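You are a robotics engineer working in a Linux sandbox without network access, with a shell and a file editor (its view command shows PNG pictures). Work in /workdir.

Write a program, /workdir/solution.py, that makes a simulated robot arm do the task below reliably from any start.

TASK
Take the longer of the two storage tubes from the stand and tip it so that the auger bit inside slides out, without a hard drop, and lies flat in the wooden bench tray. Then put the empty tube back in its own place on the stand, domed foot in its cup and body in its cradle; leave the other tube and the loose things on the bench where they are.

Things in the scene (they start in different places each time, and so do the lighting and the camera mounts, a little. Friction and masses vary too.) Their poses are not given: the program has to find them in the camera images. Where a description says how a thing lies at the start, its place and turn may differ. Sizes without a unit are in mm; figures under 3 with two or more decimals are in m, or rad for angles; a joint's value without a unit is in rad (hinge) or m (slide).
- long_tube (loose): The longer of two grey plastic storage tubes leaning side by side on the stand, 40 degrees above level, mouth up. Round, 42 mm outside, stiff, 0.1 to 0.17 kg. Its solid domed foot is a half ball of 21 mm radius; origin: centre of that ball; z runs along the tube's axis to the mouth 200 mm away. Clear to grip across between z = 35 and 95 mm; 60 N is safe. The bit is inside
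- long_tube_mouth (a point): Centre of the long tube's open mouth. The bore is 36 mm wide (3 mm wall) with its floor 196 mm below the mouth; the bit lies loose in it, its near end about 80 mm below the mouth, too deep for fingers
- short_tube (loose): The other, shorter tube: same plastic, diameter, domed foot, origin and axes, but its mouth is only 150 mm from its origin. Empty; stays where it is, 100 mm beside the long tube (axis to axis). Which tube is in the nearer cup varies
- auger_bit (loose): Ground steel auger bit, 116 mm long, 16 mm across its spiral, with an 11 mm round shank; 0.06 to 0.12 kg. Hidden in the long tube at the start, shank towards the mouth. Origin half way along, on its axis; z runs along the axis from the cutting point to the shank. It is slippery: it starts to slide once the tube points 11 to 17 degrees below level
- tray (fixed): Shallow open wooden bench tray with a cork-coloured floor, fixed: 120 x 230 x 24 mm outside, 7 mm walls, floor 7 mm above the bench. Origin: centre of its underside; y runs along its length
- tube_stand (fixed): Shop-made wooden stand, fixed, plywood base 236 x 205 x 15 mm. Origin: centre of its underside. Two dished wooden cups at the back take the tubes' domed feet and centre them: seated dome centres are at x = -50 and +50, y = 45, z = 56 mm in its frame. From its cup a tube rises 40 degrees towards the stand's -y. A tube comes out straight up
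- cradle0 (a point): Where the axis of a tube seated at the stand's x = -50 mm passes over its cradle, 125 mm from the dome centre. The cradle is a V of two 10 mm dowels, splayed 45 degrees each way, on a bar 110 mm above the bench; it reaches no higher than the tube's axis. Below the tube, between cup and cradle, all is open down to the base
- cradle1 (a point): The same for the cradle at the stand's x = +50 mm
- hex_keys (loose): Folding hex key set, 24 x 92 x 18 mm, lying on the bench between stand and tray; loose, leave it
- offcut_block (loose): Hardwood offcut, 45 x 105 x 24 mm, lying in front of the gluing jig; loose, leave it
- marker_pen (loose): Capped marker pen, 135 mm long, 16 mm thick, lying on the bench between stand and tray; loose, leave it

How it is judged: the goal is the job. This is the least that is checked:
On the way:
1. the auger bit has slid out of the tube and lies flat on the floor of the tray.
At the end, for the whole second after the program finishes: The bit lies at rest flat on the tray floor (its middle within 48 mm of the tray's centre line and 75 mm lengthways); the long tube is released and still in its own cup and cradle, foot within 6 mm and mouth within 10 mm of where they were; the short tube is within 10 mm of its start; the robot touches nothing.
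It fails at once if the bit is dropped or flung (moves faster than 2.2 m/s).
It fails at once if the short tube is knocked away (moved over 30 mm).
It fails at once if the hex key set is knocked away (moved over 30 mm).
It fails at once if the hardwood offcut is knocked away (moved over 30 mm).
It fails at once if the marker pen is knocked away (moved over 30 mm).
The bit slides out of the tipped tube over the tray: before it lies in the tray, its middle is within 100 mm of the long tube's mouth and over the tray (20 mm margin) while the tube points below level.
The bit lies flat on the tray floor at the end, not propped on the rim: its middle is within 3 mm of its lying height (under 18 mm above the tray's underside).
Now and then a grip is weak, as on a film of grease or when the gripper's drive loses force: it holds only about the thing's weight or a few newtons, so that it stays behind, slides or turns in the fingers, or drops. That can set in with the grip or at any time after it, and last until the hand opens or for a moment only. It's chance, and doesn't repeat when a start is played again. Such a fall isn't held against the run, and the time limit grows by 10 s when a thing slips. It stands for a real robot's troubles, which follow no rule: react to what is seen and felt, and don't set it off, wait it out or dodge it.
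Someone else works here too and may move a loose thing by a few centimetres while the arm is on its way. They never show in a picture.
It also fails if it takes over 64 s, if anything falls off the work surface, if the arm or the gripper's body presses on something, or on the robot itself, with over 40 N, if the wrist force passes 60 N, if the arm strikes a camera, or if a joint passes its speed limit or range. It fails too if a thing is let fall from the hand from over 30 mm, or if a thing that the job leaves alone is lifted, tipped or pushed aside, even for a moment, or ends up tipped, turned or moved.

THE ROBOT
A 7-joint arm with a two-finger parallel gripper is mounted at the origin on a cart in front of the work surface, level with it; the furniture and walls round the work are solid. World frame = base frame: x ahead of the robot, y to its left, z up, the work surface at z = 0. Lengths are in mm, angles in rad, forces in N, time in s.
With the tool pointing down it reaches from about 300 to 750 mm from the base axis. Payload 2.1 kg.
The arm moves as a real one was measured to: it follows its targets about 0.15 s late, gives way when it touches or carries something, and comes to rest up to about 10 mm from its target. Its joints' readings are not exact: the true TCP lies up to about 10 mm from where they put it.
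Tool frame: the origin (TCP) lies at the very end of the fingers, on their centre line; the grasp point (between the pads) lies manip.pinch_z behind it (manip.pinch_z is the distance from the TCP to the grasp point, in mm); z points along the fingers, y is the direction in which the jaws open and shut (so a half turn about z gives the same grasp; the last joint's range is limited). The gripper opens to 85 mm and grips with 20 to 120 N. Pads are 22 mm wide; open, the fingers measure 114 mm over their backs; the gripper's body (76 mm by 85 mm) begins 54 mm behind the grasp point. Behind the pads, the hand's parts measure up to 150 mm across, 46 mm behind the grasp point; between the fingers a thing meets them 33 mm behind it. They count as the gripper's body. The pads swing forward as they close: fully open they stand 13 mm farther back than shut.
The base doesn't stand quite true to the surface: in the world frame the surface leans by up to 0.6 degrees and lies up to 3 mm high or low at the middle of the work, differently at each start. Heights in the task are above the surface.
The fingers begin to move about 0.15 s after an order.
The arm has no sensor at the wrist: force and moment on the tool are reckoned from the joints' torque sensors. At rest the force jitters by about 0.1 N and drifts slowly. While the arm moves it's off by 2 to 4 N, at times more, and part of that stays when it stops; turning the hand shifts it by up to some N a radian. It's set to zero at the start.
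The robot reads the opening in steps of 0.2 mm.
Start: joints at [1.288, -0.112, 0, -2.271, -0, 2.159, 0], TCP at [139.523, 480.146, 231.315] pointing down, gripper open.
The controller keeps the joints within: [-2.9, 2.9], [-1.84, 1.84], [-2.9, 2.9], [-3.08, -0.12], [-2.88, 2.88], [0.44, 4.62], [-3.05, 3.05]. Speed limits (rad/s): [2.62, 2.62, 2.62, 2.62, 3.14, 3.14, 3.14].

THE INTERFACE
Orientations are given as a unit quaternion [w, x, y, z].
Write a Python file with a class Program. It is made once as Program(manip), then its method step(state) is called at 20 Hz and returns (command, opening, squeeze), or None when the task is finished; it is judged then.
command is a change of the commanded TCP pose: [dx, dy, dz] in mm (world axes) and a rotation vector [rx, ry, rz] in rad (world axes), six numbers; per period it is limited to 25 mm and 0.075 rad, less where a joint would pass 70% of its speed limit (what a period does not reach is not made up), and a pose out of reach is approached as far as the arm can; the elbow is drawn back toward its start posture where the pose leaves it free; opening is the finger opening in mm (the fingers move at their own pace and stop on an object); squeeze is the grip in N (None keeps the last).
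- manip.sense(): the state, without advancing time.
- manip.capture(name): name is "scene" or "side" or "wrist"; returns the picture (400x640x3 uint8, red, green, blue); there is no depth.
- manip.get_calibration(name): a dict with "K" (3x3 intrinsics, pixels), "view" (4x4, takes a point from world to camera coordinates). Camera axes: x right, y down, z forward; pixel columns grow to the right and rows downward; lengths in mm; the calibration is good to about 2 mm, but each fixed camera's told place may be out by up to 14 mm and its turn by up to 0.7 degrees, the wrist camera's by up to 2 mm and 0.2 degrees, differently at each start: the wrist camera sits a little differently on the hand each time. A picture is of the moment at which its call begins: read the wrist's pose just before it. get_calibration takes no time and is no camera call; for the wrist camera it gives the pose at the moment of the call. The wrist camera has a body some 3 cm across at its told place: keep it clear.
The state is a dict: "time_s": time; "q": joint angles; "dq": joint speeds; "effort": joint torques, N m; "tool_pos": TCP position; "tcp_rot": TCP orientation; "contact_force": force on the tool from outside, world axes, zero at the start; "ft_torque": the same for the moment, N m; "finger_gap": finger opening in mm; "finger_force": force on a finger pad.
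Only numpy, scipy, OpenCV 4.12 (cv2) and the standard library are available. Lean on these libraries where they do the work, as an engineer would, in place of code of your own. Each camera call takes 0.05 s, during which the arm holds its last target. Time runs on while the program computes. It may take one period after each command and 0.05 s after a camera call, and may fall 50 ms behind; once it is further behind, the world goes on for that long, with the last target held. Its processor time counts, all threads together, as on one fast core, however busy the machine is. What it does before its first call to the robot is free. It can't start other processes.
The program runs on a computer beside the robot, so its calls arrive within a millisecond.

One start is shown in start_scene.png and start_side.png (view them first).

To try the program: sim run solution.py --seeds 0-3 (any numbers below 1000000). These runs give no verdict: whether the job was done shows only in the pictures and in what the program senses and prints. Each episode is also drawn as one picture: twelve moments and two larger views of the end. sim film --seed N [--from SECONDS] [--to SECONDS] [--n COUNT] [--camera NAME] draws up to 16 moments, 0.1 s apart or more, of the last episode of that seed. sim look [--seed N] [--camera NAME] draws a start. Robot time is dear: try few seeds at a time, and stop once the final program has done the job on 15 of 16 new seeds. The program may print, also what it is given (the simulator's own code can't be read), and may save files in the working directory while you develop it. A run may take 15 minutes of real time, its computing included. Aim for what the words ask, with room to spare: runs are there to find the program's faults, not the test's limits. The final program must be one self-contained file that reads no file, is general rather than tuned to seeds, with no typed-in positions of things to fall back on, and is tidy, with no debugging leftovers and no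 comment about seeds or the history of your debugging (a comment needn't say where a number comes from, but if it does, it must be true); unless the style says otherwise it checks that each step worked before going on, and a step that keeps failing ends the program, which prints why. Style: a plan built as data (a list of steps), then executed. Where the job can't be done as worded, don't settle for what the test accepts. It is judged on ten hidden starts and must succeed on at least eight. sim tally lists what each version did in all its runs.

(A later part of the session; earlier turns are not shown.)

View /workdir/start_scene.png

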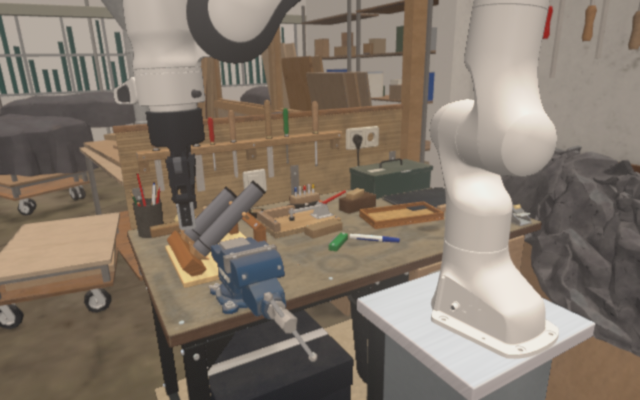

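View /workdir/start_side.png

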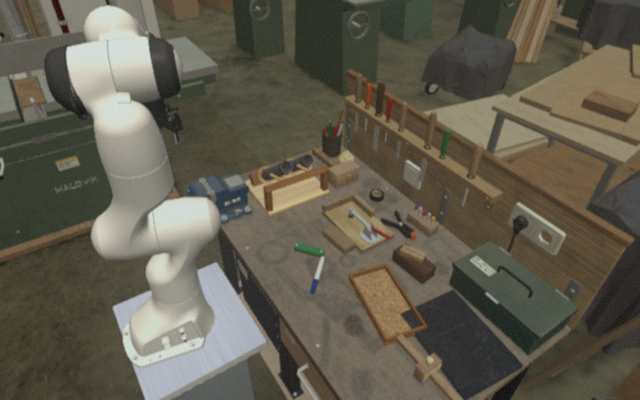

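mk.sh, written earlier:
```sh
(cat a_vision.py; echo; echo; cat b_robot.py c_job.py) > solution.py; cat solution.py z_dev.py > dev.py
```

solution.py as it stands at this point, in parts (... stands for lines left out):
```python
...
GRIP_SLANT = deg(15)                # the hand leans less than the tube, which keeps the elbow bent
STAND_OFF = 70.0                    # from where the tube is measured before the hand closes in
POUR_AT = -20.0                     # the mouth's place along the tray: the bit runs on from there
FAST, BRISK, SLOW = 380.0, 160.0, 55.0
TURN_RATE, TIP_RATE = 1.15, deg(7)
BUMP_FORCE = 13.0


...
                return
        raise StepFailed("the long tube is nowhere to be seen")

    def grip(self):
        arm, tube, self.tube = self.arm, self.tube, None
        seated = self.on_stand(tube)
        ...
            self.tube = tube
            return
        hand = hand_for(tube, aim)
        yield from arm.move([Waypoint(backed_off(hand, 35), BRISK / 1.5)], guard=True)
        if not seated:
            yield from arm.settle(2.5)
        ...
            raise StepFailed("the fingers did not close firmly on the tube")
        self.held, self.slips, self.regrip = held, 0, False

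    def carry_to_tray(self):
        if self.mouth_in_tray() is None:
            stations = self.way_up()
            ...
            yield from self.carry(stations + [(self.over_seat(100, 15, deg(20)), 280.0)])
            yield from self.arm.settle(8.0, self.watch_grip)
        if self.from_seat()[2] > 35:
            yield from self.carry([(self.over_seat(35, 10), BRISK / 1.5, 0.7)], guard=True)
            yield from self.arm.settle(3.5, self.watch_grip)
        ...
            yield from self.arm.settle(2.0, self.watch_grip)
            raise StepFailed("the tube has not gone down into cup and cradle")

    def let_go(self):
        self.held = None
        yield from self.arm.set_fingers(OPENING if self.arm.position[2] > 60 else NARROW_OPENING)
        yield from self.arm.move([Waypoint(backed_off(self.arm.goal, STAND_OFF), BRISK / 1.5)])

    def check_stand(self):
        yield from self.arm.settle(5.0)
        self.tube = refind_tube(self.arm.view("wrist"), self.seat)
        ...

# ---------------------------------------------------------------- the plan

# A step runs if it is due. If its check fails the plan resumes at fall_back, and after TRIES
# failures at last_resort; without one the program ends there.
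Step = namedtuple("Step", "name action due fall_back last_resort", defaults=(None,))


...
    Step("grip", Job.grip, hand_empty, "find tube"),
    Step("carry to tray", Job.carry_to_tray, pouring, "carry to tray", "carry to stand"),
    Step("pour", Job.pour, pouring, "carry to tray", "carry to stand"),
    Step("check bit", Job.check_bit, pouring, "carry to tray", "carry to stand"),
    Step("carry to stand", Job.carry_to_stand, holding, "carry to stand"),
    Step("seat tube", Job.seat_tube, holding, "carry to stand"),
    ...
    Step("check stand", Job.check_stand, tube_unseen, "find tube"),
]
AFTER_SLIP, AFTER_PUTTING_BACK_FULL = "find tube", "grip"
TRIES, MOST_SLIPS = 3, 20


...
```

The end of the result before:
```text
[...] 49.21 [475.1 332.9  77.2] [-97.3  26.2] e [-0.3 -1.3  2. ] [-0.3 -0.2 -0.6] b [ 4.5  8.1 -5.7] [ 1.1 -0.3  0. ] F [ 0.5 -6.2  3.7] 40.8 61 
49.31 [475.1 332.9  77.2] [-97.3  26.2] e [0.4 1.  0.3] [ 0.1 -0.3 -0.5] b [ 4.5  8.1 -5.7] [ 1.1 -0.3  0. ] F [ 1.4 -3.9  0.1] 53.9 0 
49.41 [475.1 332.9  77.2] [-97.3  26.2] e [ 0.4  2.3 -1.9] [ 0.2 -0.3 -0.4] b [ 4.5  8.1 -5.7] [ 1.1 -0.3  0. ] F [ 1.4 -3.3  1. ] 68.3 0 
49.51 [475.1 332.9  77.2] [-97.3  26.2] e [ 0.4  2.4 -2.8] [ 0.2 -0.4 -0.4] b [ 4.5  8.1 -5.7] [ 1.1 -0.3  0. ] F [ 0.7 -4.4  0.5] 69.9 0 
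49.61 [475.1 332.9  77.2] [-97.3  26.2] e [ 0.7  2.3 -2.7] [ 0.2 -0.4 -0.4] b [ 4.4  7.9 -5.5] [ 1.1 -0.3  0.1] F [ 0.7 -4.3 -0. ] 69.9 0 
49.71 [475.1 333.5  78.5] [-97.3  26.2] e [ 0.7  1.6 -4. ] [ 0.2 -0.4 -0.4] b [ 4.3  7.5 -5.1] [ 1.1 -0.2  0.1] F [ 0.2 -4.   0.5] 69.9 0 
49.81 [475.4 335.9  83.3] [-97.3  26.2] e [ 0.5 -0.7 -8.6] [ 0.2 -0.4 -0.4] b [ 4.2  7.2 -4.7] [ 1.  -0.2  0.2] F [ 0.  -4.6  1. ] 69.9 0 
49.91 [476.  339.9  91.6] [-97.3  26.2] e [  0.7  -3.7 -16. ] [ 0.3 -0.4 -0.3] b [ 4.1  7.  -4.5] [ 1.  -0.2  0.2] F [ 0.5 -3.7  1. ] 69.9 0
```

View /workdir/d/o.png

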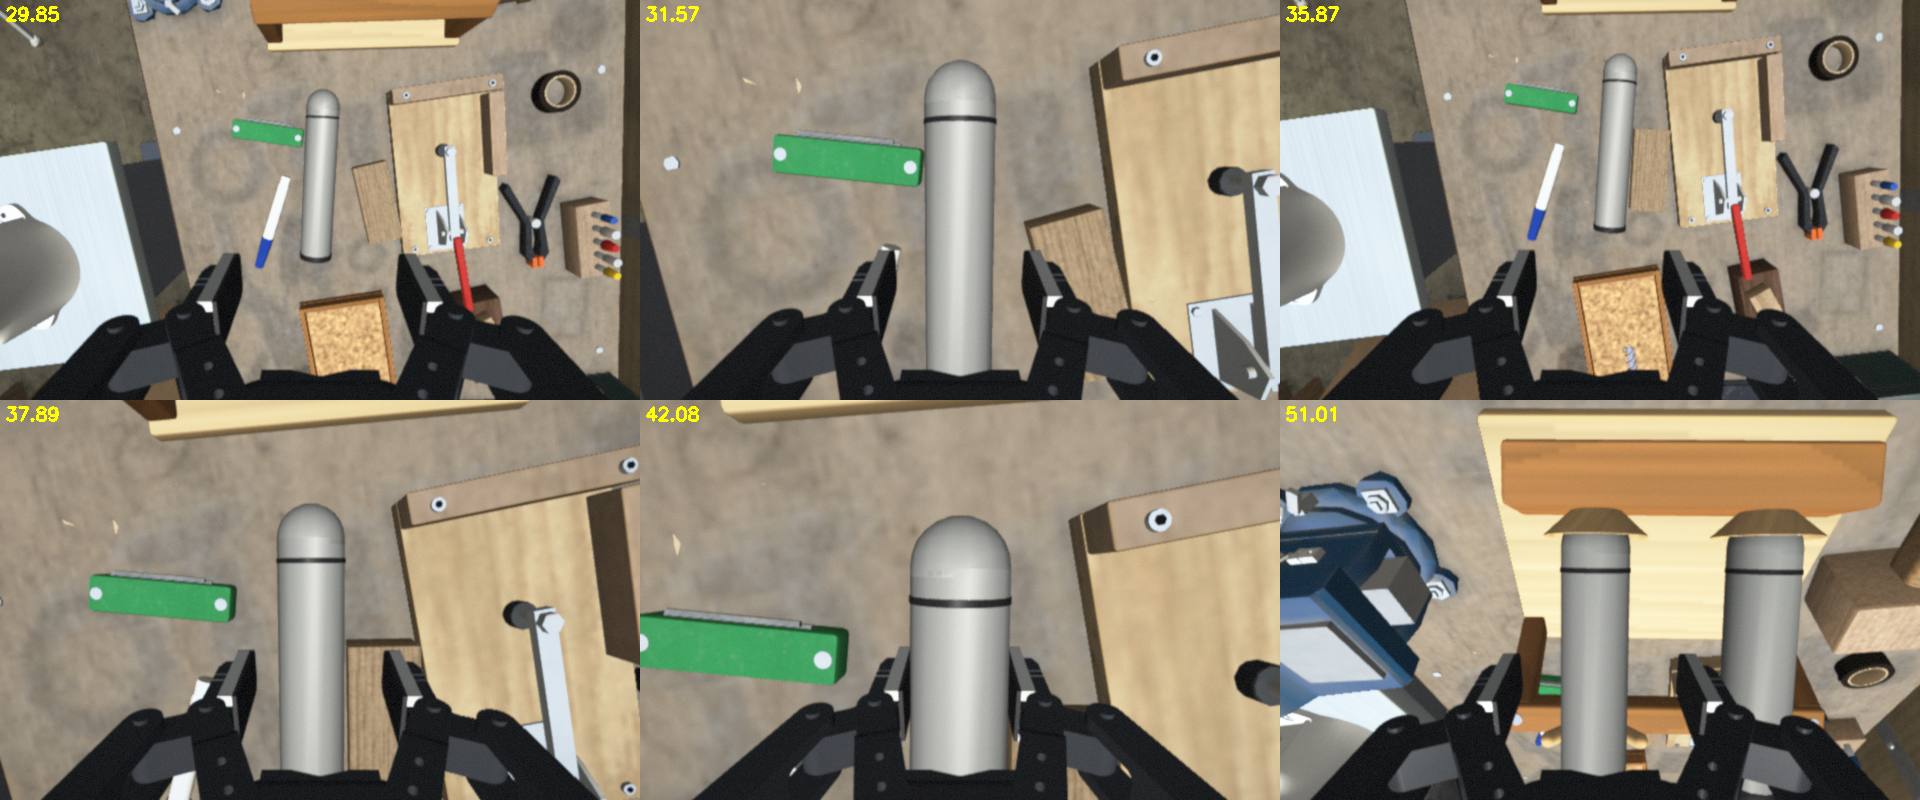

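```bash
cd /workdir; python3 - <<'E'
s=open('c_job.py').read()
def rep(a,b):
    global s
    assert a in s,a
    s=s.replace(a,b)
a=s.index("    def grip(self):");b=s.index("    def carry_to_tray")
s=s[:a]+'''    def approach(self, tube, aim):
        """Brings the open hand to its stand-off from the tube; returns the tube's pose as seen from there."""
        arm = self.arm
        for _ in range(3):
            hand = arm.unwound(backed_off(hand_for(tube, aim), STAND_OFF))
            if abs(hand[3] - np.arctan2(hand[1], hand[0])) > YAW_RANGE or aim[4] > 2 * GRIP_SLANT:
                raise StepFailed("the tube lies so that the hand cannot take it")
            above = np.r_[hand[:2], (hand[2] + max(hand[2], arm.goal[2])) / 2, hand[3:]]
            yield from arm.move([Waypoint(above, TRAVEL), Waypoint(hand, TRAVEL)])
            yield from arm.settle(4.5)
            expected, tube = tube, refind_tube(arm.view("wrist"), tube)
            if tube is None:
                raise StepFailed("the tube is not where it was seen")
            if tube_offset(tube, expected) < 10:
                bench = (self.stand[2] + self.tray[2]) / 2
                tube[2] += max(0.0, bench + RADIUS - on_tube(tube, self.grip_z)[2])
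                return tube
        raise StepFailed("the tube does not lie still")

    def close_on(self, tube, aim):
        """Moves in from the stand-off and shuts the fingers; returns the tube's pose in the hand."""
        arm, hand = self.arm, hand_for(tube, aim)
        yield from arm.move([Waypoint(backed_off(hand, 35), STEADY)], guard=True)
        if not self.on_stand(tube):
            yield from arm.settle(2.5)
        yield from arm.move([Waypoint(hand, SLOW)], guard=True)
        yield from arm.settle(1.2)
        if arm.pressing():
            raise StepFailed("something is in the fingers' way")
        before = refind_tube(arm.view("wrist", tool_frame=True), aim)
        if before is None or tube_offset(before, aim) > 10:
            raise StepFailed("the tube is not between the fingers")
        first, self.picked_at = self.picked_at is None, arm.to_world(before)
        if first and tube_offset(self.picked_at, self.seat) < 12:
            self.seat = self.picked_at      # measured from the very pose in which it will be put back
        yield from arm.set_fingers(0.0)
        held = refind_tube(arm.view("wrist", tool_frame=True), before)
        if held is None or not self.tube_between_fingers() or self.grip_is_weak():
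            raise StepFailed("the fingers did not close firmly on the tube")
        return held

    def grip(self):
        """Grips across the tube. One that has fallen is taken less deep, to keep clear of the bench."""
        tube, self.tube = self.tube, None
        self.jaws, depth = (OPENING, 0.0) if self.on_stand(tube) else (NARROW_OPENING, -4.0)
        self.arm.opening = self.jaws
        aim = tube_through((self.arm.manip.pinch_z + depth) * UP, self.grip_z, 0.0, max(GRIP_SLANT, tube[4] - deg(35)))
        tube = yield from self.approach(tube, aim)
        if self.pouring_over and self.in_place(tube):
            self.tube = tube
            return
        try:
            self.held = yield from self.close_on(tube, aim)
        except StepFailed:
            yield from self.let_go()
            raise
        self.slips, self.regrip = 0, False

'''+s[b:]
s=s.replace('''        self.jaws, depth = (OPENING, 0.0) if self.on_stand(tube) else (NARROW_OPENING, -4.0)
        self.arm.opening = self.jaws
''','''        self.arm.opening, depth = (OPENING, 0.0) if self.on_stand(tube) else (NARROW_OPENING, -4.0)
''')
a=s.index("    def let_go(self):");b=s.index("    def check_stand")
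s=s[:a]+'''    def let_go(self):
        arm, self.held = self.arm, None
        yield from arm.set_fingers(OPENING if arm.position[2] > 60 else NARROW_OPENING)
        yield from arm.move([Waypoint(backed_off(arm.goal, 25), SLOW), Waypoint(backed_off(arm.goal, STAND_OFF), STEADY)])

'''+s[b:]
s=s.replace("280.0","TRAVEL").replace("BRISK / 1.5","STEADY")
rep('''# A step runs if it is due. If its check fails the plan resumes at fall_back, and after TRIES
# failures at last_resort; without one the program ends there.
Step = namedtuple("Step", "name action due fall_back last_resort", defaults=(None,))''','''# A step runs if it is due. If its check fails the plan resumes at fall_back. Once its tries are
# used up the job is given up: the plan resumes at last_resort, or ends if there is none.
Step = namedtuple("Step", "name action due fall_back last_resort tries", defaults=(None, 3))''')
rep('''Job.check_bit, pouring, "carry to tray", "carry to stand")''','''Job.check_bit, pouring, "carry to tray", "carry to stand", tries=2)''')
rep("TRIES, MOST_SLIPS = 3, 20","MOST_SLIPS = 20");s=s.replace("TRIES","step.tries")
open('c_job.py','w').write(s)
s=open('a_vision.py').read()
rep("FAST, BRISK, SLOW = 380.0, 160.0, 55.0","FAST, TRAVEL, BRISK, STEADY, SLOW = 380.0, 280.0, 160.0, 105.0, 55.0        # mm/s")
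rep("TURN_RATE, TIP_RATE = 1.15, deg(7)","TURN_RATE, TIP_RATE = 1.15, deg(7)  # rad/s")
rep("BUMP_FORCE = 13.0","BUMP_FORCE = 13.0                   # N")
open('a_vision.py','w').write(s)
E
sh mk.sh; awk 'length>120{print FILENAME": "FNR}' solution.py; cat solution.py | head -420
```

```bash
cd /workdir; sed -n '421,960p' solution.py
```

```text
solution.py: 897
"""Tip the auger bit out of the long tube into the tray, then put the tube back on its stand.

The side camera finds stand and tray roughly, the wrist camera measures them and keeps watch on
the tube in the fingers. PLAN, near the end of the file, lists the steps; Program executes it.
Lengths are in mm and angles in rad.
"""
from collections import Counter, deque, namedtuple
from contextlib import suppress

import cv2
import numpy as np
from scipy.ndimage import uniform_filter1d
from scipy.optimize import least_squares
from scipy.spatial.transform import Rotation

cv2.setNumThreads(1)
deg = np.radians
UP = np.array([0.0, 0.0, 1.0])

# The things
RADIUS, LONG, SHORT = 21.0, 200.0, 150.0
RING_Z, RING_WIDTH, BAND = 14.5, 2.9, 7.0       # a tube's dark ring, and the dark band at its mouth
CUP_X, CUP_Y, CUP_Z, CRADLE_Z, SEAT_PITCH = 50.0, 45.0, 56.0, 125.0, deg(40)
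BAR_X, BAR_Y, BAR_Z = 108.0, -86.0, 102.0       # front face of the cradle bar and its posts
TRAY_HALF_X, TRAY_HALF_Y, TRAY_RIM, TRAY_FLOOR, TRAY_WALL = 60.0, 115.0, 24.0, 7.0, 7.0
BIT_LENGTH, BIT_RADIUS = 116.0, 8.0

# The robot
PERIOD, LAG_PERIODS = 0.05, 4
REACH_X, REACH_Y = (250.0, 750.0), (-600.0, 600.0)
YAW_RANGE = 2.95                    # of the hand about the arm's own heading
OPENING, NARROW_OPENING, SQUEEZE = 70.0, 58.0, 60.0
GRIP_Z = 72.0                       # near the tube's centre of mass
GRIP_SLANT = deg(15)                # the hand leans less than the tube, which keeps the elbow bent
STAND_OFF = 70.0                    # from where the tube is measured before the hand closes in
POUR_AT = -20.0                     # the mouth's place along the tray: the bit runs on from there
FAST, TRAVEL, BRISK, STEADY, SLOW = 380.0, 280.0, 160.0, 105.0, 55.0        # mm/s
TURN_RATE, TIP_RATE = 1.15, deg(7)  # rad/s
BUMP_FORCE = 13.0                   # N


class StepFailed(Exception):
    """A step's check did not pass."""


class Regrip(Exception):
    """The tube was put back full, to be gripped afresh."""


class Slipped(Exception):
    """The tube has moved in the fingers, or left them."""


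# ---------------------------------------------------------------- geometry

def unit(v):
    return v / np.linalg.norm(v, axis=-1, keepdims=True)


def wrap(angle):
    return (angle + np.pi) % (2 * np.pi) - np.pi


def direction(heading, pitch=0.0):
    return np.array([np.cos(heading) * np.cos(pitch), np.sin(heading) * np.cos(pitch), np.sin(pitch)])


def hand_rotation(heading, pitch):
    """Jaws level, tool x along direction(heading, pitch), fingers down when pitch is 0."""
    return Rotation.from_euler("xyz", [np.pi, -pitch, heading])


def fixture_rotation(pose):
    """A fixture's pose is [x, y, z, yaw, tilt about x, tilt about y]."""
    return Rotation.from_euler("zxy", pose[3:6]).as_matrix()


def on_fixture(pose, points):
    return np.asarray(points, float) @ fixture_rotation(pose).T + pose[:3]


def tube_axis(tube):
    """A tube's pose is [x, y, z of the dome's centre, heading, pitch]."""
    return direction(tube[3], tube[4])


def on_tube(tube, z):
    return tube[:3] + z * tube_axis(tube)


def tube_through(point, z, heading, pitch):
    """The tube pose that has its axis point z at the given point."""
    return np.r_[point - z * direction(heading, pitch), heading, pitch]


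def tube_from(foot, axis):
    return np.r_[foot, np.arctan2(axis[1], axis[0]), np.arcsin(np.clip(axis[2], -1, 1))]


def seated_tube(stand, cup_x):
    return tube_from(on_fixture(stand, [cup_x, CUP_Y, CUP_Z]),
                     fixture_rotation(stand) @ direction(-np.pi / 2, SEAT_PITCH))


def tube_offset(a, b):
    """How far apart two tube poses are, at the foot or at the cradle's place, whichever is more."""
    return max(np.linalg.norm(on_tube(a, z) - on_tube(b, z)) for z in (0.0, CRADLE_Z))


# ---------------------------------------------------------------- vision

class View:
    """A picture with its calibration. Warmth, log(red / blue), tells wood from plastic and steel."""

    def __init__(self, image, K, to_camera):
        self.K, self.rot, self.shift = K, to_camera[:3, :3], to_camera[:3, 3]
        self.eye = -self.rot.T @ self.shift
        self.rgb = cv2.GaussianBlur(image.astype(np.float32), (0, 0), 0.8)
        self.warmth = np.log((self.rgb[..., 0] + 8) / (self.rgb[..., 2] + 8))

    def project(self, points):
        p = (points @ self.rot.T + self.shift) @ self.K.T
        return p[..., :2] / np.maximum(p[..., 2:], 1.0)

    def rays(self, pixels):
        pixels = np.asarray(pixels, float)
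        return unit(np.c_[pixels, np.ones(len(pixels))] @ np.linalg.inv(self.K).T @ self.rot)


def sample(image, pixels, outside=np.nan):
    return cv2.remap(image, pixels.astype(np.float32), None, cv2.INTER_LINEAR, borderValue=(outside,) * 4)


def search_bench(view, warm, plain, near=None):
    """The fixture pose at which its warm points stand out most from its plain ones, and by how
    much. Searches all of the bench within reach, or more finely round the pose near."""
    if near is None:
        cell, spans, yaws = 5.0, (REACH_X, REACH_Y), deg(np.arange(-180, 180, 4))
    else:
        cell, spans, yaws = 2.5, near[:2, None] + [-60, 60], near[3] + deg(np.arange(-12, 13, 1.5))
    points = np.vstack([warm, plain])
    weights = np.r_[np.full(len(warm), 1 / len(warm)), np.full(len(plain), -1 / len(plain))]
    margin = int(np.linalg.norm(points[:, :2], axis=1).max() / cell) + 2
    xs, ys = (np.arange(lo - margin * cell, hi + margin * cell, cell) for lo, hi in spans)
    x, y = np.meshgrid(xs, ys, indexing="ij")
    typical = float(np.median(view.warmth))
    warmth = np.clip(view.warmth, typical - 0.2, typical + 0.7)
    layers = {z: sample(warmth, view.project(np.dstack([x, y, np.full_like(x, z)])), typical)
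              for z in set(points[:, 2])}
    rows, cols = len(xs) - 2 * margin, len(ys) - 2 * margin
    best = (None, -np.inf)
    for yaw in yaws:
        shifts = np.round(Rotation.from_euler("z", yaw).apply(points)[:, :2] / cell).astype(int) + margin
        score = sum(float(w) * layers[z][i:i + rows, j:j + cols]
                    for (i, j), z, w in zip(shifts, points[:, 2], weights))
        i, j = np.unravel_index(np.argmax(score), score.shape)
        if score[i, j] > best[1]:
            best = (np.array([xs[i + margin], ys[j + margin], 0, yaw, 0, 0]), float(score[i, j]))
    return best


def rectangle(half_x, half_y, z, n=(5, 9)):
    """Points on a level rectangle's sides, and the clockwise directions there."""
    points, tangents = [], []
    for sign in (-1, 1):
        points += [[u * half_x, sign * half_y, z] for u in np.linspace(-0.85, 0.85, n[0])]
        points += [[sign * half_x, u * half_y, z] for u in np.linspace(-0.9, 0.9, n[1])]
        tangents += [[sign, 0, 0]] * n[0] + [[0, -sign, 0]] * n[1]
    return np.array(points), np.array(tangents, float)


def search_tray(view, near=None):
    rim = rectangle(TRAY_HALF_X - 4, TRAY_HALF_Y - 4, TRAY_RIM - 4)[0]
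    floor = rectangle(TRAY_HALF_X / 2, TRAY_HALF_Y * 0.7, TRAY_FLOOR, (2, 4))[0]
    around = rectangle(TRAY_HALF_X + 12, TRAY_HALF_Y + 12, TRAY_RIM - 4)[0]
    return search_bench(view, np.vstack([rim, floor]), around, near)


def search_stand(view):
    """Looks for the arch that the cradle bar and its posts make, with the grey tubes above it."""
    bar = [[x, BAR_Y, BAR_Z] for x in np.linspace(-BAR_X, BAR_X, 12)]
    posts = [[x, BAR_Y, z] for x in (-BAR_X, BAR_X) for z in (30, 50, 70, 85)]
    under = [[x, BAR_Y, z] for x in np.linspace(-75, 75, 5) for z in (30, 70)]
    beside = [[x, BAR_Y, z] for x in (-BAR_X - 28, BAR_X + 28) for z in (30, 70)]
    tubes = [on_tube(seated_tube(np.zeros(6), x), z) for x in (-CUP_X, CUP_X) for z in (130, 140, 150)]
    return search_bench(view, np.array(bar + posts), np.array(under + beside + tubes))


def search_tubes(view, near, long_x):
    """The stand's pose from above, by its two grey tubes with wood around them."""
    wood, grey = [], []
    for x, length in ((long_x, LONG), (-long_x, SHORT)):
        tube = seated_tube(np.zeros(6), x)
        for z in np.arange(0, length - 10, 22):
            grey += [on_tube(tube, z) + [dx, 0, 0] for dx in (-15, 15)]
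            wood += [on_tube(tube, z) + [dx, 0, 0] for dx in (-27, 27)]
        for dx in (-10, 0, 10):
            grey += [on_tube(tube, z) + [dx, 0, 0] for z in (-16, length)]
            wood += [on_tube(tube, z) + [dx, 0, 0] for z in (-38, length + 20)]
    return search_bench(view, np.array(wood), np.array(grey), near)


# An outline is what a thing should show: points, the edges' directions there, and their kinds.
COLOUR_STEP, DARK_LINE, WOOD_EDGE = range(3)


def join(outlines):
    return [np.concatenate(part) for part in zip(*outlines)]


def tray_outline(pose):
    points, tangents = rectangle(TRAY_HALF_X, TRAY_HALF_Y, TRAY_RIM, (12, 20))
    return on_fixture(pose, points), tangents @ fixture_rotation(pose).T, np.full(len(points), WOOD_EDGE)


FLANK_POINTS, ARC_POINTS = 20, 9
ARC = np.linspace(-0.8, 0.8, ARC_POINTS)[:, None]


def facing(eye, tube):
    """The unit vector from a tube's axis towards the eye, and the eye's distance from the axis."""
    axis, to_eye = tube_axis(tube), eye - tube[:3]
    across = to_eye - axis * (to_eye @ axis)
    return unit(across), np.linalg.norm(across)


def face_colours(view, tube, zs):
    """The colours at the given places along the side that the tube turns to the camera."""
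    face = tube[:3] + np.outer(zs, tube_axis(tube)) + RADIUS * facing(view.eye, tube)[0]
    return sample(view.rgb, view.project(face)[None])[0]


def tube_outline(eye, tube, length=None):
    """Two flanks, the band at the mouth, and the ring. With no length given, only the foot end:
    from close up the hand hides the rest."""
    foot, axis = tube[:3], tube_axis(tube)
    front, distance = facing(eye, tube)
    side = np.cross(axis, front)
    c = min(RADIUS / distance, 0.99)
    along = foot + np.linspace(4, length - 14 if length else 80, FLANK_POINTS)[:, None] * axis
    parts = [(along + RADIUS * (c * front + sign * np.sqrt(1 - c * c) * side), np.tile(sign * axis, (FLANK_POINTS, 1)))
             for sign in (-1, 1)]
    for z in [length - BAND, RING_Z] if length else [RING_Z]:
        parts.append((foot + z * axis + (RADIUS + 0.5) * (np.cos(ARC) * front + np.sin(ARC) * side),
                      np.cos(ARC) * side - np.sin(ARC) * front))
    points, tangents = join(parts)
    kinds = np.full(len(points), COLOUR_STEP)
    kinds[-ARC_POINTS:] = DARK_LINE
    if length:
        kinds[:2 * FLANK_POINTS] = WOOD_EDGE
    return points, tangents, kinds


def find_edges(view, outline, reach):
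    """For each outline point the best edge within reach pixels: place, normal, and if it is distinct."""
    points, tangents, kinds = outline
    pixels = view.project(points)
    along = view.project(points + tangents) - pixels
    along /= np.linalg.norm(along, axis=1, keepdims=True) + 1e-9
    normal = np.c_[-along[:, 1], along[:, 0]]
    distance = np.linalg.norm(points[-1] - view.eye)
    width = 2 * int(np.clip(RING_WIDTH * view.K[0, 0] / distance, 1, 20)) + 1       # in half pixels
    pad = width + 4
    offsets = 0.5 * np.arange(-2 * reach - pad, 2 * reach + pad + 1)
    profile = sum(sample(view.rgb, (pixels + k * along)[:, None] + offsets[:, None] * normal[:, None])
                  for k in (-1.5, 0, 1.5)) / 3
    change = profile[:, pad + 2:2 - pad] - profile[:, pad - 2:-2 - pad]
    light = uniform_filter1d(np.nan_to_num(np.linalg.norm(profile, axis=2)), width, axis=1)
    line = np.minimum(light[:, :-2 * pad], light[:, 2 * pad:]) - light[:, pad:-pad]
    response = np.nan_to_num(np.choose(kinds[:, None], [np.linalg.norm(change, axis=2), line,
                                                        change[..., 0] - change[..., 2]]))
    offsets = offsets[pad:-pad]
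    peak = np.clip(np.argmax(response * np.exp(-0.5 * (offsets / reach) ** 2), axis=1), 1, len(offsets) - 2)
    before, top, after = (response[np.arange(len(peak)), peak + k] for k in (-1, 0, 1))
    shift = offsets[peak] + 0.5 * np.clip(0.5 * (after - before) / np.maximum(2 * top - before - after, 1e-3), -1, 1)
    return pixels + shift[:, None] * normal, normal, top > np.where(kinds == WOOD_EDGE, 4, 8)


def fit_outline(view, outline_of, guess, spread, reaches=(8, 4, 2.5), tolerance=1.2):
    """The pose near guess whose outline best meets the picture's edges, and which points agree.
    spread says how far each coordinate may be from the guess; 0 keeps it fixed."""
    moves = np.diag(spread)[np.flatnonzero(spread)]
    change = np.zeros(len(moves))
    for reach in reaches:
        edges, normals, distinct = find_edges(view, outline_of(guess + change @ moves), reach)

        def miss(c):
            return ((view.project(outline_of(guess + c @ moves)[0]) - edges) * normals).sum(axis=1) * distinct

        start = change
        change = start + least_squares(lambda c: np.r_[miss(start + c), start + c], 0 * start, loss="cauchy",
                                       f_scale=reach / 4, max_nfev=8, ftol=1e-3).x
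    return guess + change @ moves, distinct & (np.abs(miss(change)) < tolerance)


# How a tube may move: freely, or between the pads, which fix its sideways place and its heading.
FREE, PINCHED = (30, 30, 30, 0.3, 0.3), (30, 0, 30, 0, 0.3)


def fit_tube(view, guess, length=None, spread=FREE, reaches=(8, 4, 2.5)):
    """The tube's pose near guess, and the share of its flanks seen: 0 if its marks are missing."""
    tube, agree = fit_outline(view, lambda p: tube_outline(view.eye, p, length), guess, spread, reaches)
    flanks, band, ring = np.split(agree, [2 * FLANK_POINTS, -ARC_POINTS])
    below_ring, above_ring, mouth = np.log(face_colours(view, tube, [RING_Z - 7, RING_Z + 9, LONG - BAND / 2]) + 8)
    marked = ring.mean() > 0.5 and np.abs(below_ring - above_ring).max() < 0.3
    if length:
        marked = marked and band.mean() > 0.3 and (above_ring - mouth).mean() > 0.3
    return tube, flanks.mean() * marked


def fit_tube_roughly_placed(view, guess, length=None, spread=FREE):
    """As fit_tube, from a poor guess: first the flanks, then the ring along them, then all."""
    tube, _ = fit_outline(view, lambda p: [part[:2 * FLANK_POINTS] for part in tube_outline(view.eye, p, length)],
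                          guess, np.minimum(spread, 15), (6, 4, 2.5) if length else (16, 12, 8, 4))
    zs = np.arange(-50.0, 100.0)
    light = np.linalg.norm(face_colours(view, tube, zs), axis=1)
    dip = np.nan_to_num(np.minimum(light[:-8], light[8:]) / (light[4:-4] + 15))
    tube[:3] = on_tube(tube, zs[4 + np.argmax(dip)] - RING_Z)
    return fit_tube(view, tube, length, spread, (8, 6, 4, 2.5))


def best_sighting(fits):
    """The first excellent one of the fits (pose, share seen), else the best, or None if all are poor."""
    best, best_seen = None, 0.65
    for tube, seen in fits:
        if seen > best_seen:
            best, best_seen = tube, seen
        if seen > 0.94:
            break
    return best


def refind_tube(view, last, spread=FREE):
    """The pose of a tube seen from close up that may have slid and turned far from its last pose."""
    def fits():
        yield fit_tube(view, last, spread=spread)
        yield fit_tube(view, last, spread=spread, reaches=(2.5, 2))
        for turn in deg([0, -14, 14, -28, 28]):
            guess = tube_through(on_tube(last, GRIP_Z), GRIP_Z, last[3], last[4] + turn)
            yield fit_tube_roughly_placed(view, guess, spread=spread)

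    return best_sighting(fits())


def fit_tray(view, guess, height_spread=10.0):
    tray, agree = fit_outline(view, tray_outline, guess, [20, 20, height_spread, 0.1, 0.005, 0.005])
    return tray, agree.mean()


def fit_stand(view, guess, long_x):
    def both_tubes(stand):
        return join([tube_outline(view.eye, seated_tube(stand, x), length)
                     for x, length in ((long_x, LONG), (-long_x, SHORT))])

    stand, agree = fit_outline(view, both_tubes, guess, [20, 20, 20, 0.1, 0.01, 0.01], (12, 8, 4, 2.5))
    return stand, agree.mean()


def grey_bars(view, contrast):
    """The ends, in space, of each long grey blob, its distance judged as if it were tube-thick."""
    red, green, blue = cv2.split(view.rgb + 8)
    cooler = np.median(view.warmth[:260]) - view.warmth
    mask = (cooler > contrast) & (view.warmth > -0.4) & (np.abs(np.log(green * green / (red * blue))) < 0.25)
    mask = (mask & (green > 52) & (green < 235)).astype(np.uint8)
    for operation, size in ((cv2.MORPH_OPEN, 3), (cv2.MORPH_CLOSE, 5), (cv2.MORPH_OPEN, 17)):
        mask = cv2.morphologyEx(mask, operation, cv2.getStructuringElement(cv2.MORPH_ELLIPSE, (size, size)))
    count, labels, stats, _ = cv2.connectedComponentsWithStats(mask)
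    for label in range(1, count):
        if not 1200 < stats[label, cv2.CC_STAT_AREA] < 25000:
            continue
        pixels = np.argwhere(labels == label)[:, ::-1].astype(float)
        centre = pixels.mean(axis=0)
        along, across = np.linalg.svd(pixels - centre, full_matrices=False)[2]
        s = (pixels - centre) @ along
        areas, bins = np.histogram(s, 10)
        widths = areas / (bins[1] - bins[0])
        if np.ptp(s) < 2.2 * np.median(widths):
            continue
        taper = np.polyfit((bins[1:-2] + bins[2:-1]) / 2, widths[1:-1], 1)
        ends = []
        for end in (s.min(), s.max()):
            half = max(np.polyval(taper, end), 10.0) / 2
            left, right = view.rays(centre + end * along + np.outer([-half, half], across))
            ends.append(view.eye + unit(left + right) * 2 * RADIUS / np.linalg.norm(left - right))
        yield np.array(ends)


def find_long_tube(view, seat, short_tube):
    """The long tube's pose, however it lies, in a wrist picture from above; None if it is not there."""
    def fits():
        yield fit_tube(view, seat, LONG)
        short_middle = view.project(on_tube(short_tube, SHORT / 2))
        for contrast in (0.2, 0.13, 0.08):
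            for ends in grey_bars(view, contrast):
                span = np.linalg.norm(ends[1] - ends[0])
                if not 140 < span < 320 or np.linalg.norm(view.project(ends).mean(axis=0) - short_middle) < 25:
                    continue
                ends = view.eye + (ends - view.eye) * (LONG + RADIUS) / span
                for tip, mouth in (ends, ends[::-1]):
                    axis = unit(mouth - tip)
                    yield fit_tube_roughly_placed(view, tube_from(tip + RADIUS * axis, axis), LONG)

    def plausible(tube):
        ends = np.array([tube[:3], on_tube(tube, LONG)])
        return ends[:, 2].min() > seat[2] - CUP_Z + 4 and view.project(ends)[:, 1].max() < 350

    return best_sighting(fit for fit in fits() if plausible(fit[0]))


def roomiest_grip(view, tube):
    """Where along a fallen tube the ground on both sides is barest, as room for the fingers."""
    side = direction(tube[3] + np.pi / 2)
    zs, aside = np.arange(30.0, 106.0, 2.0), np.r_[-46:-25:3, 26:47:3]
    ground = tube[:3] + zs[:, None, None] * tube_axis(tube) + aside[:, None] * side - 8 * UP
    colours = np.log(sample(view.rgb, view.project(ground), 0.0) + 8)
    odd = colours - np.median(colours, axis=(0, 1))
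    odd = np.linalg.norm(odd - 0.7 * odd.mean(axis=2, keepdims=True), axis=2).mean(axis=1)
    cost = uniform_filter1d(odd, 17) + 3e-4 * np.abs(zs - GRIP_Z)
    return zs[np.argmin(np.where((zs >= 46) & (zs <= 90), cost, np.inf))]
```

```text

def clear_lane(view, tray):
    """The x, in the tray's frame, of the lane along it that has the longest run of bare cork."""
    xs, ahead = np.arange(-40.0, 41.0, 2.0), np.arange(-60.0, 101.0, 2.0)
    x, y = np.meshgrid(xs, -ahead)
    floor = on_fixture(tray, np.dstack([x, y, np.full_like(x, TRAY_FLOOR)]))
    warmth = cv2.medianBlur(sample(view.warmth, view.project(floor), 0.0), 5)
    covered = (warmth < np.median(warmth) - 0.3).astype(np.uint8)
    blocked = cv2.dilate(covered, np.ones((1, 17), np.uint8)).cumsum(axis=0) > 0
    merit = 2.0 * (~blocked).sum(axis=0) - 0.3 * np.abs(xs)
    return xs[np.argmax(np.where(np.abs(xs) <= 24, merit, -np.inf))]


def find_bit(before, after, tray):
    """The ends, in the tray's frame, of a steel-coloured bar that has appeared in it, or None."""
    cell = 2.0
    x, y = np.meshgrid(np.arange(-TRAY_HALF_X, TRAY_HALF_X, cell), np.arange(-TRAY_HALF_Y, TRAY_HALF_Y, cell))
    points = np.dstack([x, y, np.full_like(x, TRAY_FLOOR + BIT_RADIUS)])
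    pixels = before.project(on_fixture(tray, points))
    cooled = sample(before.warmth - after.warmth, pixels, 0.0)
    mask = cv2.morphologyEx((cooled - np.median(cooled) > 0.2).astype(np.uint8), cv2.MORPH_CLOSE, np.ones((5, 5)))
    count, labels, stats, _ = cv2.connectedComponentsWithStats(mask)
    if count < 2:
        return None
    blob = points[labels == 1 + np.argmax(stats[1:, cv2.CC_STAT_AREA])][:, :2]
    centre = blob.mean(axis=0)
    along = np.linalg.svd(blob - centre, full_matrices=False)[2][0]
    s = (blob - centre) @ along
    if not 0.55 * BIT_LENGTH < np.ptp(s) < 1.25 * BIT_LENGTH or len(blob) * cell ** 2 > np.ptp(s) * 3.5 * BIT_RADIUS:
        return None
    return centre + np.outer([s.min(), s.max()], along)


# ---------------------------------------------------------------- motion

Waypoint = namedtuple("Waypoint", "pose speed turn_rate", defaults=(FAST, TURN_RATE))


class Arm:
    """Follows paths of hand poses [x, y, z of the TCP, heading, pitch].

    Its generators yield one command each period. While the arm moves slowly, an integrator takes
    out the offset that friction, load and the controller's limits leave between target and arm.
    """

    def __init__(self, manip, state):
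        self.manip, self.state = manip, state
        self.opening = OPENING
        self.sent_position, self.sent_rotation = self.position.copy(), self.rotation
        self.goal = self.pose
        self.bias = np.zeros(6)
        self.free_force = np.zeros(3)
        self.recent = deque([self.goal] * LAG_PERIODS, maxlen=LAG_PERIODS)

    @property
    def time(self):
        return self.state["time_s"]

    @property
    def position(self):
        return np.asarray(self.state["tool_pos"], float)

    @property
    def rotation(self):
        return Rotation.from_quat(self.state["tcp_rot"], scalar_first=True)

    @property
    def pose(self):
        pose = tube_from(self.position, self.rotation.apply([1.0, 0.0, 0.0]))
        return self.unwound(pose)

    @staticmethod
    def unwound(pose):
        """The pose with its heading as near as can be to the middle of the last joint's range."""
        bearing = np.arctan2(pose[1], pose[0])
        return np.r_[pose[:3], bearing + wrap(pose[3] - bearing), pose[4]]

    def error(self, pose):
        return np.r_[pose[:3] - self.position, (hand_rotation(*pose[3:]) * self.rotation.inv()).as_rotvec()]

    def view(self, camera, tool_frame=False):
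        """Takes a picture. With tool_frame its calibration refers to the tool frame turned half
        round its x axis, in which the fingers point down and a squarely held tube is level."""
        self.state = self.manip.sense()
        calibration = self.manip.get_calibration(camera)
        to_camera = np.array(calibration["view"], float)
        if tool_frame:
            to_world = np.eye(4)
            to_world[:3, :3], to_world[:3, 3] = self.rotation.as_matrix() * [1, -1, -1], self.position
            to_camera = to_camera @ to_world
        return View(self.manip.capture(camera), np.array(calibration["K"], float), to_camera)

    def to_world(self, held):
        """The world pose of a tube whose pose is given in the turned tool frame."""
        rotation = self.rotation.as_matrix() * [1, -1, -1]
        return tube_from(self.position + rotation @ held[:3], rotation @ tube_axis(held))

    def look_pose(self, target, heading, height, pitch=deg(-10)):
        """The hand pose that puts the wrist camera at the given height straight above target."""
        self.state = self.manip.sense()
        eye = np.linalg.inv(self.manip.get_calibration("wrist")["view"])[:3, 3]
        mount = self.rotation.inv().apply(eye - self.position)
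        return np.r_[np.r_[target[:2], height] - hand_rotation(heading, pitch).apply(mount), heading, pitch]

    def command(self, goal, gain):
        """One period's command towards goal; gain is the integrator's."""
        if np.abs(self.state["dq"]).max() < 0.45:
            limit = np.repeat([8.0, 0.03], 3)
            self.bias += gain * np.clip(self.error(self.recent[0]), -limit, limit)
        self.goal = goal
        self.recent.append(goal)
        shift = goal[:3] + self.bias[:3] - self.sent_position
        turn = (Rotation.from_rotvec(self.bias[3:]) * hand_rotation(*goal[3:]) * self.sent_rotation.inv()).as_rotvec()
        share = 1 / max(1.0, np.linalg.norm(shift) / 24, np.linalg.norm(turn) / 0.072)
        self.sent_position = self.sent_position + share * shift
        self.sent_rotation = Rotation.from_rotvec(share * turn) * self.sent_rotation
        return share * np.r_[shift, turn]

    def path(self, waypoints):
        """One pose a period through the waypoints, with the corners and changes of speed rounded."""
        poses, times = [self.goal], [0.0]
        for pose, speed, turn_rate in waypoints:
            pose = self.unwound(pose)
            change = pose - poses[-1]
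            poses.append(pose)
            times.append(times[-1] + max(np.linalg.norm(change[:3]) / speed,
                                         np.linalg.norm(change[3:]) / turn_rate, PERIOD))
        ticks = np.arange(-3 * PERIOD, times[-1] + 4.5 * PERIOD, PERIOD)
        path = np.column_stack([np.interp(ticks, times, column) for column in np.transpose(poses)])
        for width in (5, 3):
            path = uniform_filter1d(path, width, axis=0, mode="nearest")
        return path

    def move(self, waypoints, watch=None, guard=False):
        """Follows the waypoints. Calls watch every period; with guard, stops at a bump."""
        self.free_force = np.array(self.state["contact_force"])
        for pose in self.path(waypoints):
            if watch:
                watch()
            if guard and self.pressing():
                yield from self.halt()
                raise StepFailed("the hand bumped into something")
            slow = np.linalg.norm(pose[:3] - self.recent[0][:3]) < 1.3 * SLOW * LAG_PERIODS * PERIOD
            yield self.command(pose, 0.08 * slow)

    def pressing(self):
        """Whether the hand, or an open finger, has met something since the last move began."""
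        return (np.linalg.norm(self.state["contact_force"] - self.free_force) > BUMP_FORCE
                or self.opening > 0 and self.state["finger_force"] > 4)

    def settle(self, tolerance, watch=None, timeout=1.5):
        """Waits until the arm stands on its goal, presses on something, or the time is up."""
        deadline = self.time + timeout
        while self.time < deadline and not self.pressing():
            error = self.error(self.goal)
            if (np.linalg.norm(error[:3]) < tolerance and np.linalg.norm(error[3:]) < tolerance / 100
                    and np.abs(self.state["dq"]).max() < 0.025 * tolerance):
                return
            if watch:
                watch()
            yield self.command(self.goal, 0.16)

    def wait(self, seconds):
        deadline = self.time + seconds
        while self.time < deadline - 1e-6:
            self.recent.append(self.goal)
            yield np.zeros(6)

    def halt(self):
        """Makes the arm's present pose its goal."""
        here = self.pose
        self.recent.extend([here] * LAG_PERIODS)
        for _ in range(LAG_PERIODS):
            yield self.command(here, 0.0)

    def set_fingers(self, opening):
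        """Moves the fingers and waits for them to stop."""
        self.opening = opening
        yield from self.wait(0.3)
        gaps, deadline = deque(maxlen=3), self.time + 2.0
        while self.time < deadline and (len(gaps) < 3 or np.ptp(gaps) > 0.3):
            gaps.append(self.state["finger_gap"])
            yield from self.wait(PERIOD)


# ---------------------------------------------------------------- the job

def hand_for(tube, held):
    """The hand pose that brings a tube, which has the pose held in the hand, to the pose tube."""
    heading, pitch = tube[3] - held[3], tube[4] - held[4]
    return np.r_[tube[:3] - hand_rotation(heading, pitch).apply(held[:3] * [1, -1, -1]), heading, pitch]


def backed_off(hand, distance):
    return hand - np.r_[hand_rotation(*hand[3:]).apply([0.0, 0.0, distance]), 0, 0]


class Job:
    """What is known of the scene, and one generator for each step of the plan."""

    def __init__(self, arm):
        self.arm = arm
        self.first_view = self.side_tray = self.tray = self.lane = self.stand = None
        self.seat = self.short_tube = None      # the tubes' places on the stand
        self.tube = None            # the long tube's pose while it lies free and is known
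        self.grip_z = GRIP_Z        # where along it the next grip goes
        self.held = None            # its pose in the hand while it is gripped
        self.picked_at = None       # its pose when it was last gripped
        self.slips = 0              # in the present grip
        self.regrip = False         # the present grip is not to be trusted with the pouring
        self.poured = False
        self.trouble = None         # why the job cannot be completed
        self.last_watch = 0.0

    def on_stand(self, tube):
        return tube_offset(tube, self.seat) < 20

    def in_place(self, tube):
        return np.linalg.norm(tube[:3] - self.seat[:3]) < 5 and tube_offset(tube, self.seat) < 6.5

    @property
    def pouring_over(self):
        return self.poured or self.trouble is not None

    # Poses of the tube

    @property
    def carried(self):
        return self.arm.to_world(self.held)

    def over_seat(self, rise, ahead, pitch=SEAT_PITCH):
        """The tube with its grip raised above its place in the stand and shifted mouthwards."""
        grip = on_tube(self.seat, GRIP_Z) + rise * UP + ahead * direction(self.seat[3])
        return tube_through(grip, GRIP_Z, self.seat[3], self.seat[4] + pitch - SEAT_PITCH)

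    def over_tray(self, ahead, clearance, pitch):
        """The tube with its mouth ahead of the tray's centre and its lip clear of the floor."""
        mouth = on_fixture(self.tray, [self.lane, -ahead, TRAY_FLOOR + clearance + RADIUS * np.cos(pitch)])
        return tube_through(mouth, LONG, self.tray[3] - np.pi / 2, pitch)

    def from_seat(self):
        """The carried tube's grip against its place in the stand: ahead, aside, above."""
        offset = on_tube(self.carried, GRIP_Z) - on_tube(self.seat, GRIP_Z)
        return Rotation.from_euler("z", -self.seat[3]).apply(offset)

    def near_stand(self):
        return self.from_seat()[0] < 190

    def above_seat(self):
        ahead, aside, above = self.from_seat()
        return (-15 < ahead < 35 and abs(aside) < 12 and above > -6 and self.carried[2] > self.seat[2] - 6
                and abs(wrap(self.carried[3] - self.seat[3])) < deg(6))

    def mouth_in_tray(self):
        """How far ahead of the tray's centre the mouth is, if it is low in the tray and in line with it."""
        x, y, z = (on_tube(self.carried, LONG) - self.tray[:3]) @ fixture_rotation(self.tray)
        in_line = abs(wrap(self.carried[3] - self.tray[3] + np.pi / 2)) < deg(20)
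        return -y if in_line and abs(x - self.lane) < 25 and abs(y) < 90 and z < 62 else None

    # Carrying

    def carry(self, stations, guard=False):
        """Takes the tube through stations of (tube pose, speed[, turn rate]), watching the grip."""
        waypoints = [Waypoint(hand_for(tube, self.held), *pace) for tube, *pace in stations]
        yield from self.arm.move(waypoints, self.watch_grip, guard)

    def way_up(self):
        """Stations that raise the tube from where it is until it may travel, mouth up."""
        tube = self.carried
        if self.above_seat():
            stations = [(15, 5, SEAT_PITCH, SLOW), (45, 10, SEAT_PITCH, BRISK), (100, 15, deg(18), BRISK)]
            above = self.from_seat()[2]
            return [(self.over_seat(rise, ahead, pitch), speed) for rise, ahead, pitch, speed in stations
                    if rise > above or rise == 100]
        grip = on_tube(tube, GRIP_Z)
        height = on_tube(self.seat, GRIP_Z)[2] + 110 if self.near_stand() else 110.0
        if grip[2] > height - 25:
            return []
        return [(tube + np.r_[20 * UP + 4 * direction(tube[3]), 0, 0], SLOW),
                (tube_through(np.r_[grip[:2], height], GRIP_Z, tube[3], deg(10)), BRISK)]

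    def tube_between_fingers(self):
        return abs(self.arm.state["finger_gap"] - 2 * RADIUS) < 4.5

    def grip_is_weak(self):
        return self.arm.state["finger_force"] < SQUEEZE / 3

    def watch_grip(self):
        if not self.tube_between_fingers():
            raise Slipped("the fingers have lost the tube")
        if self.grip_is_weak() and not self.slips:
            raise Slipped("the grip has gone weak")
        if self.arm.time - self.last_watch > 0.3:
            self.last_watch = self.arm.time
            if not (self.looks_unmoved() or self.looks_unmoved()):
                raise Slipped("the tube has moved in the fingers")

    def looks_unmoved(self):
        view = self.arm.view("wrist", tool_frame=True)
        fits = (fit_tube(view, self.held, spread=PINCHED, reaches=reaches) for reaches in ((2,), (6, 2.5)))
        return any(seen > 0.55 and tube_offset(held, self.held) < 3.0 for held, seen in fits)

    # The steps

    def survey(self):
        self.first_view = self.arm.view("side")
        (tray, tray_contrast), (stand, stand_contrast) = search_tray(self.first_view), search_stand(self.first_view)
        yield from self.arm.wait(PERIOD)
        if min(tray_contrast, stand_contrast) < 0.2:
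            raise StepFailed("the side camera does not show both stand and tray")
        tray[3] = stand[3] + wrap(2 * (tray[3] - stand[3])) / 2      # its -y the way the tubes point
        self.side_tray = self.tray = fit_tray(self.first_view, tray, height_spread=0.0)[0]
        self.stand = stand

    def look_down(self, target, heading, height):
        """Goes, above everything on the bench, to see target from the given camera height."""
        arm = self.arm
        look = arm.unwound(arm.look_pose(target, heading, height))
        up = np.r_[arm.goal[:2], max(arm.goal[2], 230.0), arm.goal[3:]]
        halfway = (up + look) / 2
        halfway[:2] *= (np.linalg.norm(up[:2]) + np.linalg.norm(look[:2])) / np.linalg.norm(up[:2] + look[:2])
        halfway[2] = max(halfway[2], 300.0) if np.linalg.norm(up[:2] - look[:2]) > 100 else halfway[2]
        yield from arm.move([Waypoint(up), Waypoint(halfway), Waypoint(look)])
        yield from arm.settle(5.0)
        return arm.view("wrist")

    def measure_tray(self):
        view = yield from self.look_down(self.tray, self.tray[3] - np.pi / 2, 375.0)
        tray, seen = fit_tray(view, search_tray(view, self.tray)[0])
        if seen < 0.7 or abs(tray[2]) > 18:
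            raise StepFailed("the wrist camera does not show the tray clearly")
        self.tray, self.lane = tray, clear_lane(view, tray)

    def measure_stand(self):
        view = yield from self.look_down(on_fixture(self.stand, [0, -35, 0]), self.stand[3] - np.pi / 2, 470.0)
        fits = {x: fit_stand(view, search_tubes(view, self.stand, x)[0], x) for x in (-CUP_X, CUP_X)}
        long_x = max(fits, key=lambda x: fits[x][1])
        stand, seen = fits[long_x]
        if seen < max(0.75, fits[-long_x][1] + 0.05) or abs(stand[2]) > 18:
            raise StepFailed("the wrist camera does not show both tubes on the stand")
        self.stand = stand
        self.tube = self.seat = seated_tube(stand, long_x)
        self.short_tube = seated_tube(stand, -long_x)

    def find_tube(self):
        """Looks where the hand last had the tube, then along the bench."""
        stand = on_fixture(self.stand, [0, -35, 0])
        here = self.arm.position + 20 * direction(self.arm.goal[3])
        places = sorted((stand + share * (self.tray[:3] - stand) for share in (0, 0.35, 0.7, 1)),
                        key=lambda place: np.linalg.norm(place[:2] - here[:2]))
        for place in [here] + places:
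            view = yield from self.look_down(place, self.seat[3], 470.0)
            self.tube = find_long_tube(view, self.seat, self.short_tube)
            if self.tube is not None:
                self.grip_z = GRIP_Z if self.on_stand(self.tube) else roomiest_grip(view, self.tube)
                return
        raise StepFailed("the long tube is nowhere to be seen")

    def approach(self, tube, aim):
        """Brings the open hand to its stand-off from the tube; returns the tube's pose as seen from there."""
        arm = self.arm
        for _ in range(3):
            hand = arm.unwound(backed_off(hand_for(tube, aim), STAND_OFF))
            if abs(hand[3] - np.arctan2(hand[1], hand[0])) > YAW_RANGE or aim[4] > 2 * GRIP_SLANT:
                raise StepFailed("the tube lies so that the hand cannot take it")
            above = np.r_[hand[:2], (hand[2] + max(hand[2], arm.goal[2])) / 2, hand[3:]]
            yield from arm.move([Waypoint(above, TRAVEL), Waypoint(hand, TRAVEL)])
            yield from arm.settle(4.5)
            expected, tube = tube, refind_tube(arm.view("wrist"), tube)
            if tube is None:
                raise StepFailed("the tube is not where it was seen")
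            if tube_offset(tube, expected) < 10:
                bench = (self.stand[2] + self.tray[2]) / 2
                tube[2] += max(0.0, bench + RADIUS - on_tube(tube, self.grip_z)[2])
                return tube
        raise StepFailed("the tube does not lie still")

    def close_on(self, tube, aim):
        """Moves in from the stand-off and shuts the fingers; returns the tube's pose in the hand."""
        arm, hand = self.arm, hand_for(tube, aim)
        yield from arm.move([Waypoint(backed_off(hand, 35), STEADY)], guard=True)
        if not self.on_stand(tube):
            yield from arm.settle(2.5)
        yield from arm.move([Waypoint(hand, SLOW)], guard=True)
        yield from arm.settle(1.2)
        if arm.pressing():
            raise StepFailed("something is in the fingers' way")
        before = refind_tube(arm.view("wrist", tool_frame=True), aim)
        if before is None or tube_offset(before, aim) > 10:
            raise StepFailed("the tube is not between the fingers")
        first, self.picked_at = self.picked_at is None, arm.to_world(before)
        if first and tube_offset(self.picked_at, self.seat) < 12:
            self.seat = self.picked_at      # measured from the very pose in which it will be put back
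        yield from arm.set_fingers(0.0)
        held = refind_tube(arm.view("wrist", tool_frame=True), before)
        if held is None or not self.tube_between_fingers() or self.grip_is_weak():
            raise StepFailed("the fingers did not close firmly on the tube")
        return held

    def grip(self):
        """Grips across the tube. One that has fallen is taken less deep, to keep clear of the bench."""
        tube, self.tube = self.tube, None
        self.arm.opening, depth = (OPENING, 0.0) if self.on_stand(tube) else (NARROW_OPENING, -4.0)
        aim = tube_through((self.arm.manip.pinch_z + depth) * UP, self.grip_z, 0.0, max(GRIP_SLANT, tube[4] - deg(35)))
        tube = yield from self.approach(tube, aim)
        if self.pouring_over and self.in_place(tube):
            self.tube = tube
            return
        try:
            self.held = yield from self.close_on(tube, aim)
        except StepFailed:
            yield from self.let_go()
            raise
        self.slips, self.regrip = 0, False

    def carry_to_tray(self):
        if self.mouth_in_tray() is None:
            stations = self.way_up()
            if self.near_stand():
                stations.append((self.over_seat(95, 200, deg(10)), TRAVEL))
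            yield from self.carry(stations + [(self.over_tray(POUR_AT, 55, deg(2)), TRAVEL)])
            yield from self.arm.settle(5.0, self.watch_grip)
            yield from self.carry([(self.over_tray(POUR_AT, 19, deg(-5)), SLOW, 0.3)], guard=True)
            yield from self.arm.settle(2.0, self.watch_grip)
        if self.mouth_in_tray() is None:
            raise StepFailed("the mouth did not come over the tray")

    def pour(self):
        """Tips slowly with the lip just off the floor, then draws the tube back from under the bit."""
        ahead, pitch = min(self.mouth_in_tray(), POUR_AT), self.carried[4]
        stations = [(self.over_tray(ahead, 13, min(pitch, deg(-9))), SLOW, 2 * TIP_RATE),
                    (self.over_tray(ahead, 7, min(pitch, deg(-15))), SLOW, TIP_RATE),
                    (self.over_tray(ahead, 7, min(pitch, deg(-25))), SLOW, TIP_RATE),
                    (self.over_tray(min(ahead, -55), 6, deg(-30)), SLOW),
                    (self.over_tray(-85, 24, deg(-32)), SLOW),
                    (self.over_tray(-100, 50, deg(-30)), BRISK)]
        yield from self.carry(stations, guard=True)

    def check_bit(self):
        yield from self.carry([(self.over_tray(-140, 100, deg(5)), TRAVEL)])
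        yield from self.arm.settle(15.0, self.watch_grip)
        ends = find_bit(self.first_view, self.arm.view("side"), self.side_tray)
        if ends is None:
            raise StepFailed("no bit has appeared in the tray")
        if (np.abs(ends) > [TRAY_HALF_X - 3, TRAY_HALF_Y - 3]).any():
            self.trouble = "the bit lies on the tray's rim"
        else:
            self.poured = True

    def carry_to_stand(self):
        if not self.above_seat():
            stations = self.way_up()
            if not self.near_stand():
                stations.append((self.over_seat(95, 200, deg(10)), TRAVEL))
            yield from self.carry(stations + [(self.over_seat(100, 15, deg(20)), TRAVEL)])
            yield from self.arm.settle(8.0, self.watch_grip)
        if self.from_seat()[2] > 35:
            yield from self.carry([(self.over_seat(35, 10), STEADY, 0.7)], guard=True)
            yield from self.arm.settle(3.5, self.watch_grip)
        if not self.above_seat():
            raise StepFailed("the tube did not come over its place")

    def seat_tube(self):
        """Lowers the tube into the cradle and pushes its foot lightly home along the axis."""
        with suppress(StepFailed):      # a bump may be the seat itself: the tube's pose decides
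            yield from self.carry([(self.over_seat(14, 6), SLOW), (self.over_seat(3, 3), SLOW / 2),
                                   (self.over_seat(-1, -1.5), SLOW / 3)], guard=True)
            yield from self.arm.settle(1.2, self.watch_grip, timeout=0.7)
        if tube_offset(self.carried, self.seat) > 7:
            yield from self.carry([(self.over_seat(30, 10), SLOW)])
            yield from self.arm.settle(2.0, self.watch_grip)
            raise StepFailed("the tube has not gone down into cup and cradle")

    def let_go(self):
        arm, self.held = self.arm, None
        yield from arm.set_fingers(OPENING if arm.position[2] > 60 else NARROW_OPENING)
        yield from arm.move([Waypoint(backed_off(arm.goal, 25), SLOW), Waypoint(backed_off(arm.goal, STAND_OFF), STEADY)])

    def check_stand(self):
        yield from self.arm.settle(5.0)
        self.tube = refind_tube(self.arm.view("wrist"), self.seat)
        if self.tube is None or not self.in_place(self.tube):
            self.tube = None
            raise StepFailed("the tube is not in its cup and cradle")
        if not self.pouring_over:
            raise Regrip("the tube is back on the stand for a fresh grip")

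    def lower_blindly(self):
        """Lowers a tube that is felt but not seen until it meets something, so as not to drop it."""
        lowest = np.r_[self.arm.goal[:2], self.stand[2] + 25, self.arm.goal[3:]]
        with suppress(StepFailed):
            yield from self.arm.move([Waypoint(lowest, SLOW)], guard=True)

    def recover(self):
        """After a slip: sees how the tube sits now, and whether the grip will do to go on with."""
        arm = self.arm
        yield from arm.wait(LAG_PERIODS * PERIOD)
        self.slips += 1
        held = None
        for _ in range(3):
            if held is None and self.tube_between_fingers():
                held = refind_tube(arm.view("wrist", tool_frame=True), self.held, PINCHED)
                yield from arm.wait(PERIOD)
        if held is None:
            if self.tube_between_fingers():
                yield from self.lower_blindly()
            yield from self.let_go()
            return
        self.held = held
        if min(tube_offset(self.carried, place) for place in (self.picked_at, self.seat)) < 6:
            yield from self.let_go()
        elif self.mouth_in_tray() is None:
            pinch = arm.manip.pinch_z * UP - on_tube(held, self.grip_z)
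            askew = abs(held[4] - GRIP_SLANT) > deg(14) or abs(pinch[0]) > 22 or pinch[2] > 12
            self.regrip = askew or self.slips > 1 or self.near_stand()


# ---------------------------------------------------------------- the plan

# A step runs if it is due. If its check fails the plan resumes at fall_back. Once its tries are
# used up the job is given up: the plan resumes at last_resort, or ends if there is none.
Step = namedtuple("Step", "name action due fall_back last_resort tries", defaults=(None, 3))


def always(job):
    return True


def holding(job):
    return job.held is not None


def hand_empty(job):
    return job.held is None


def tube_unseen(job):
    return job.held is None and job.tube is None
```

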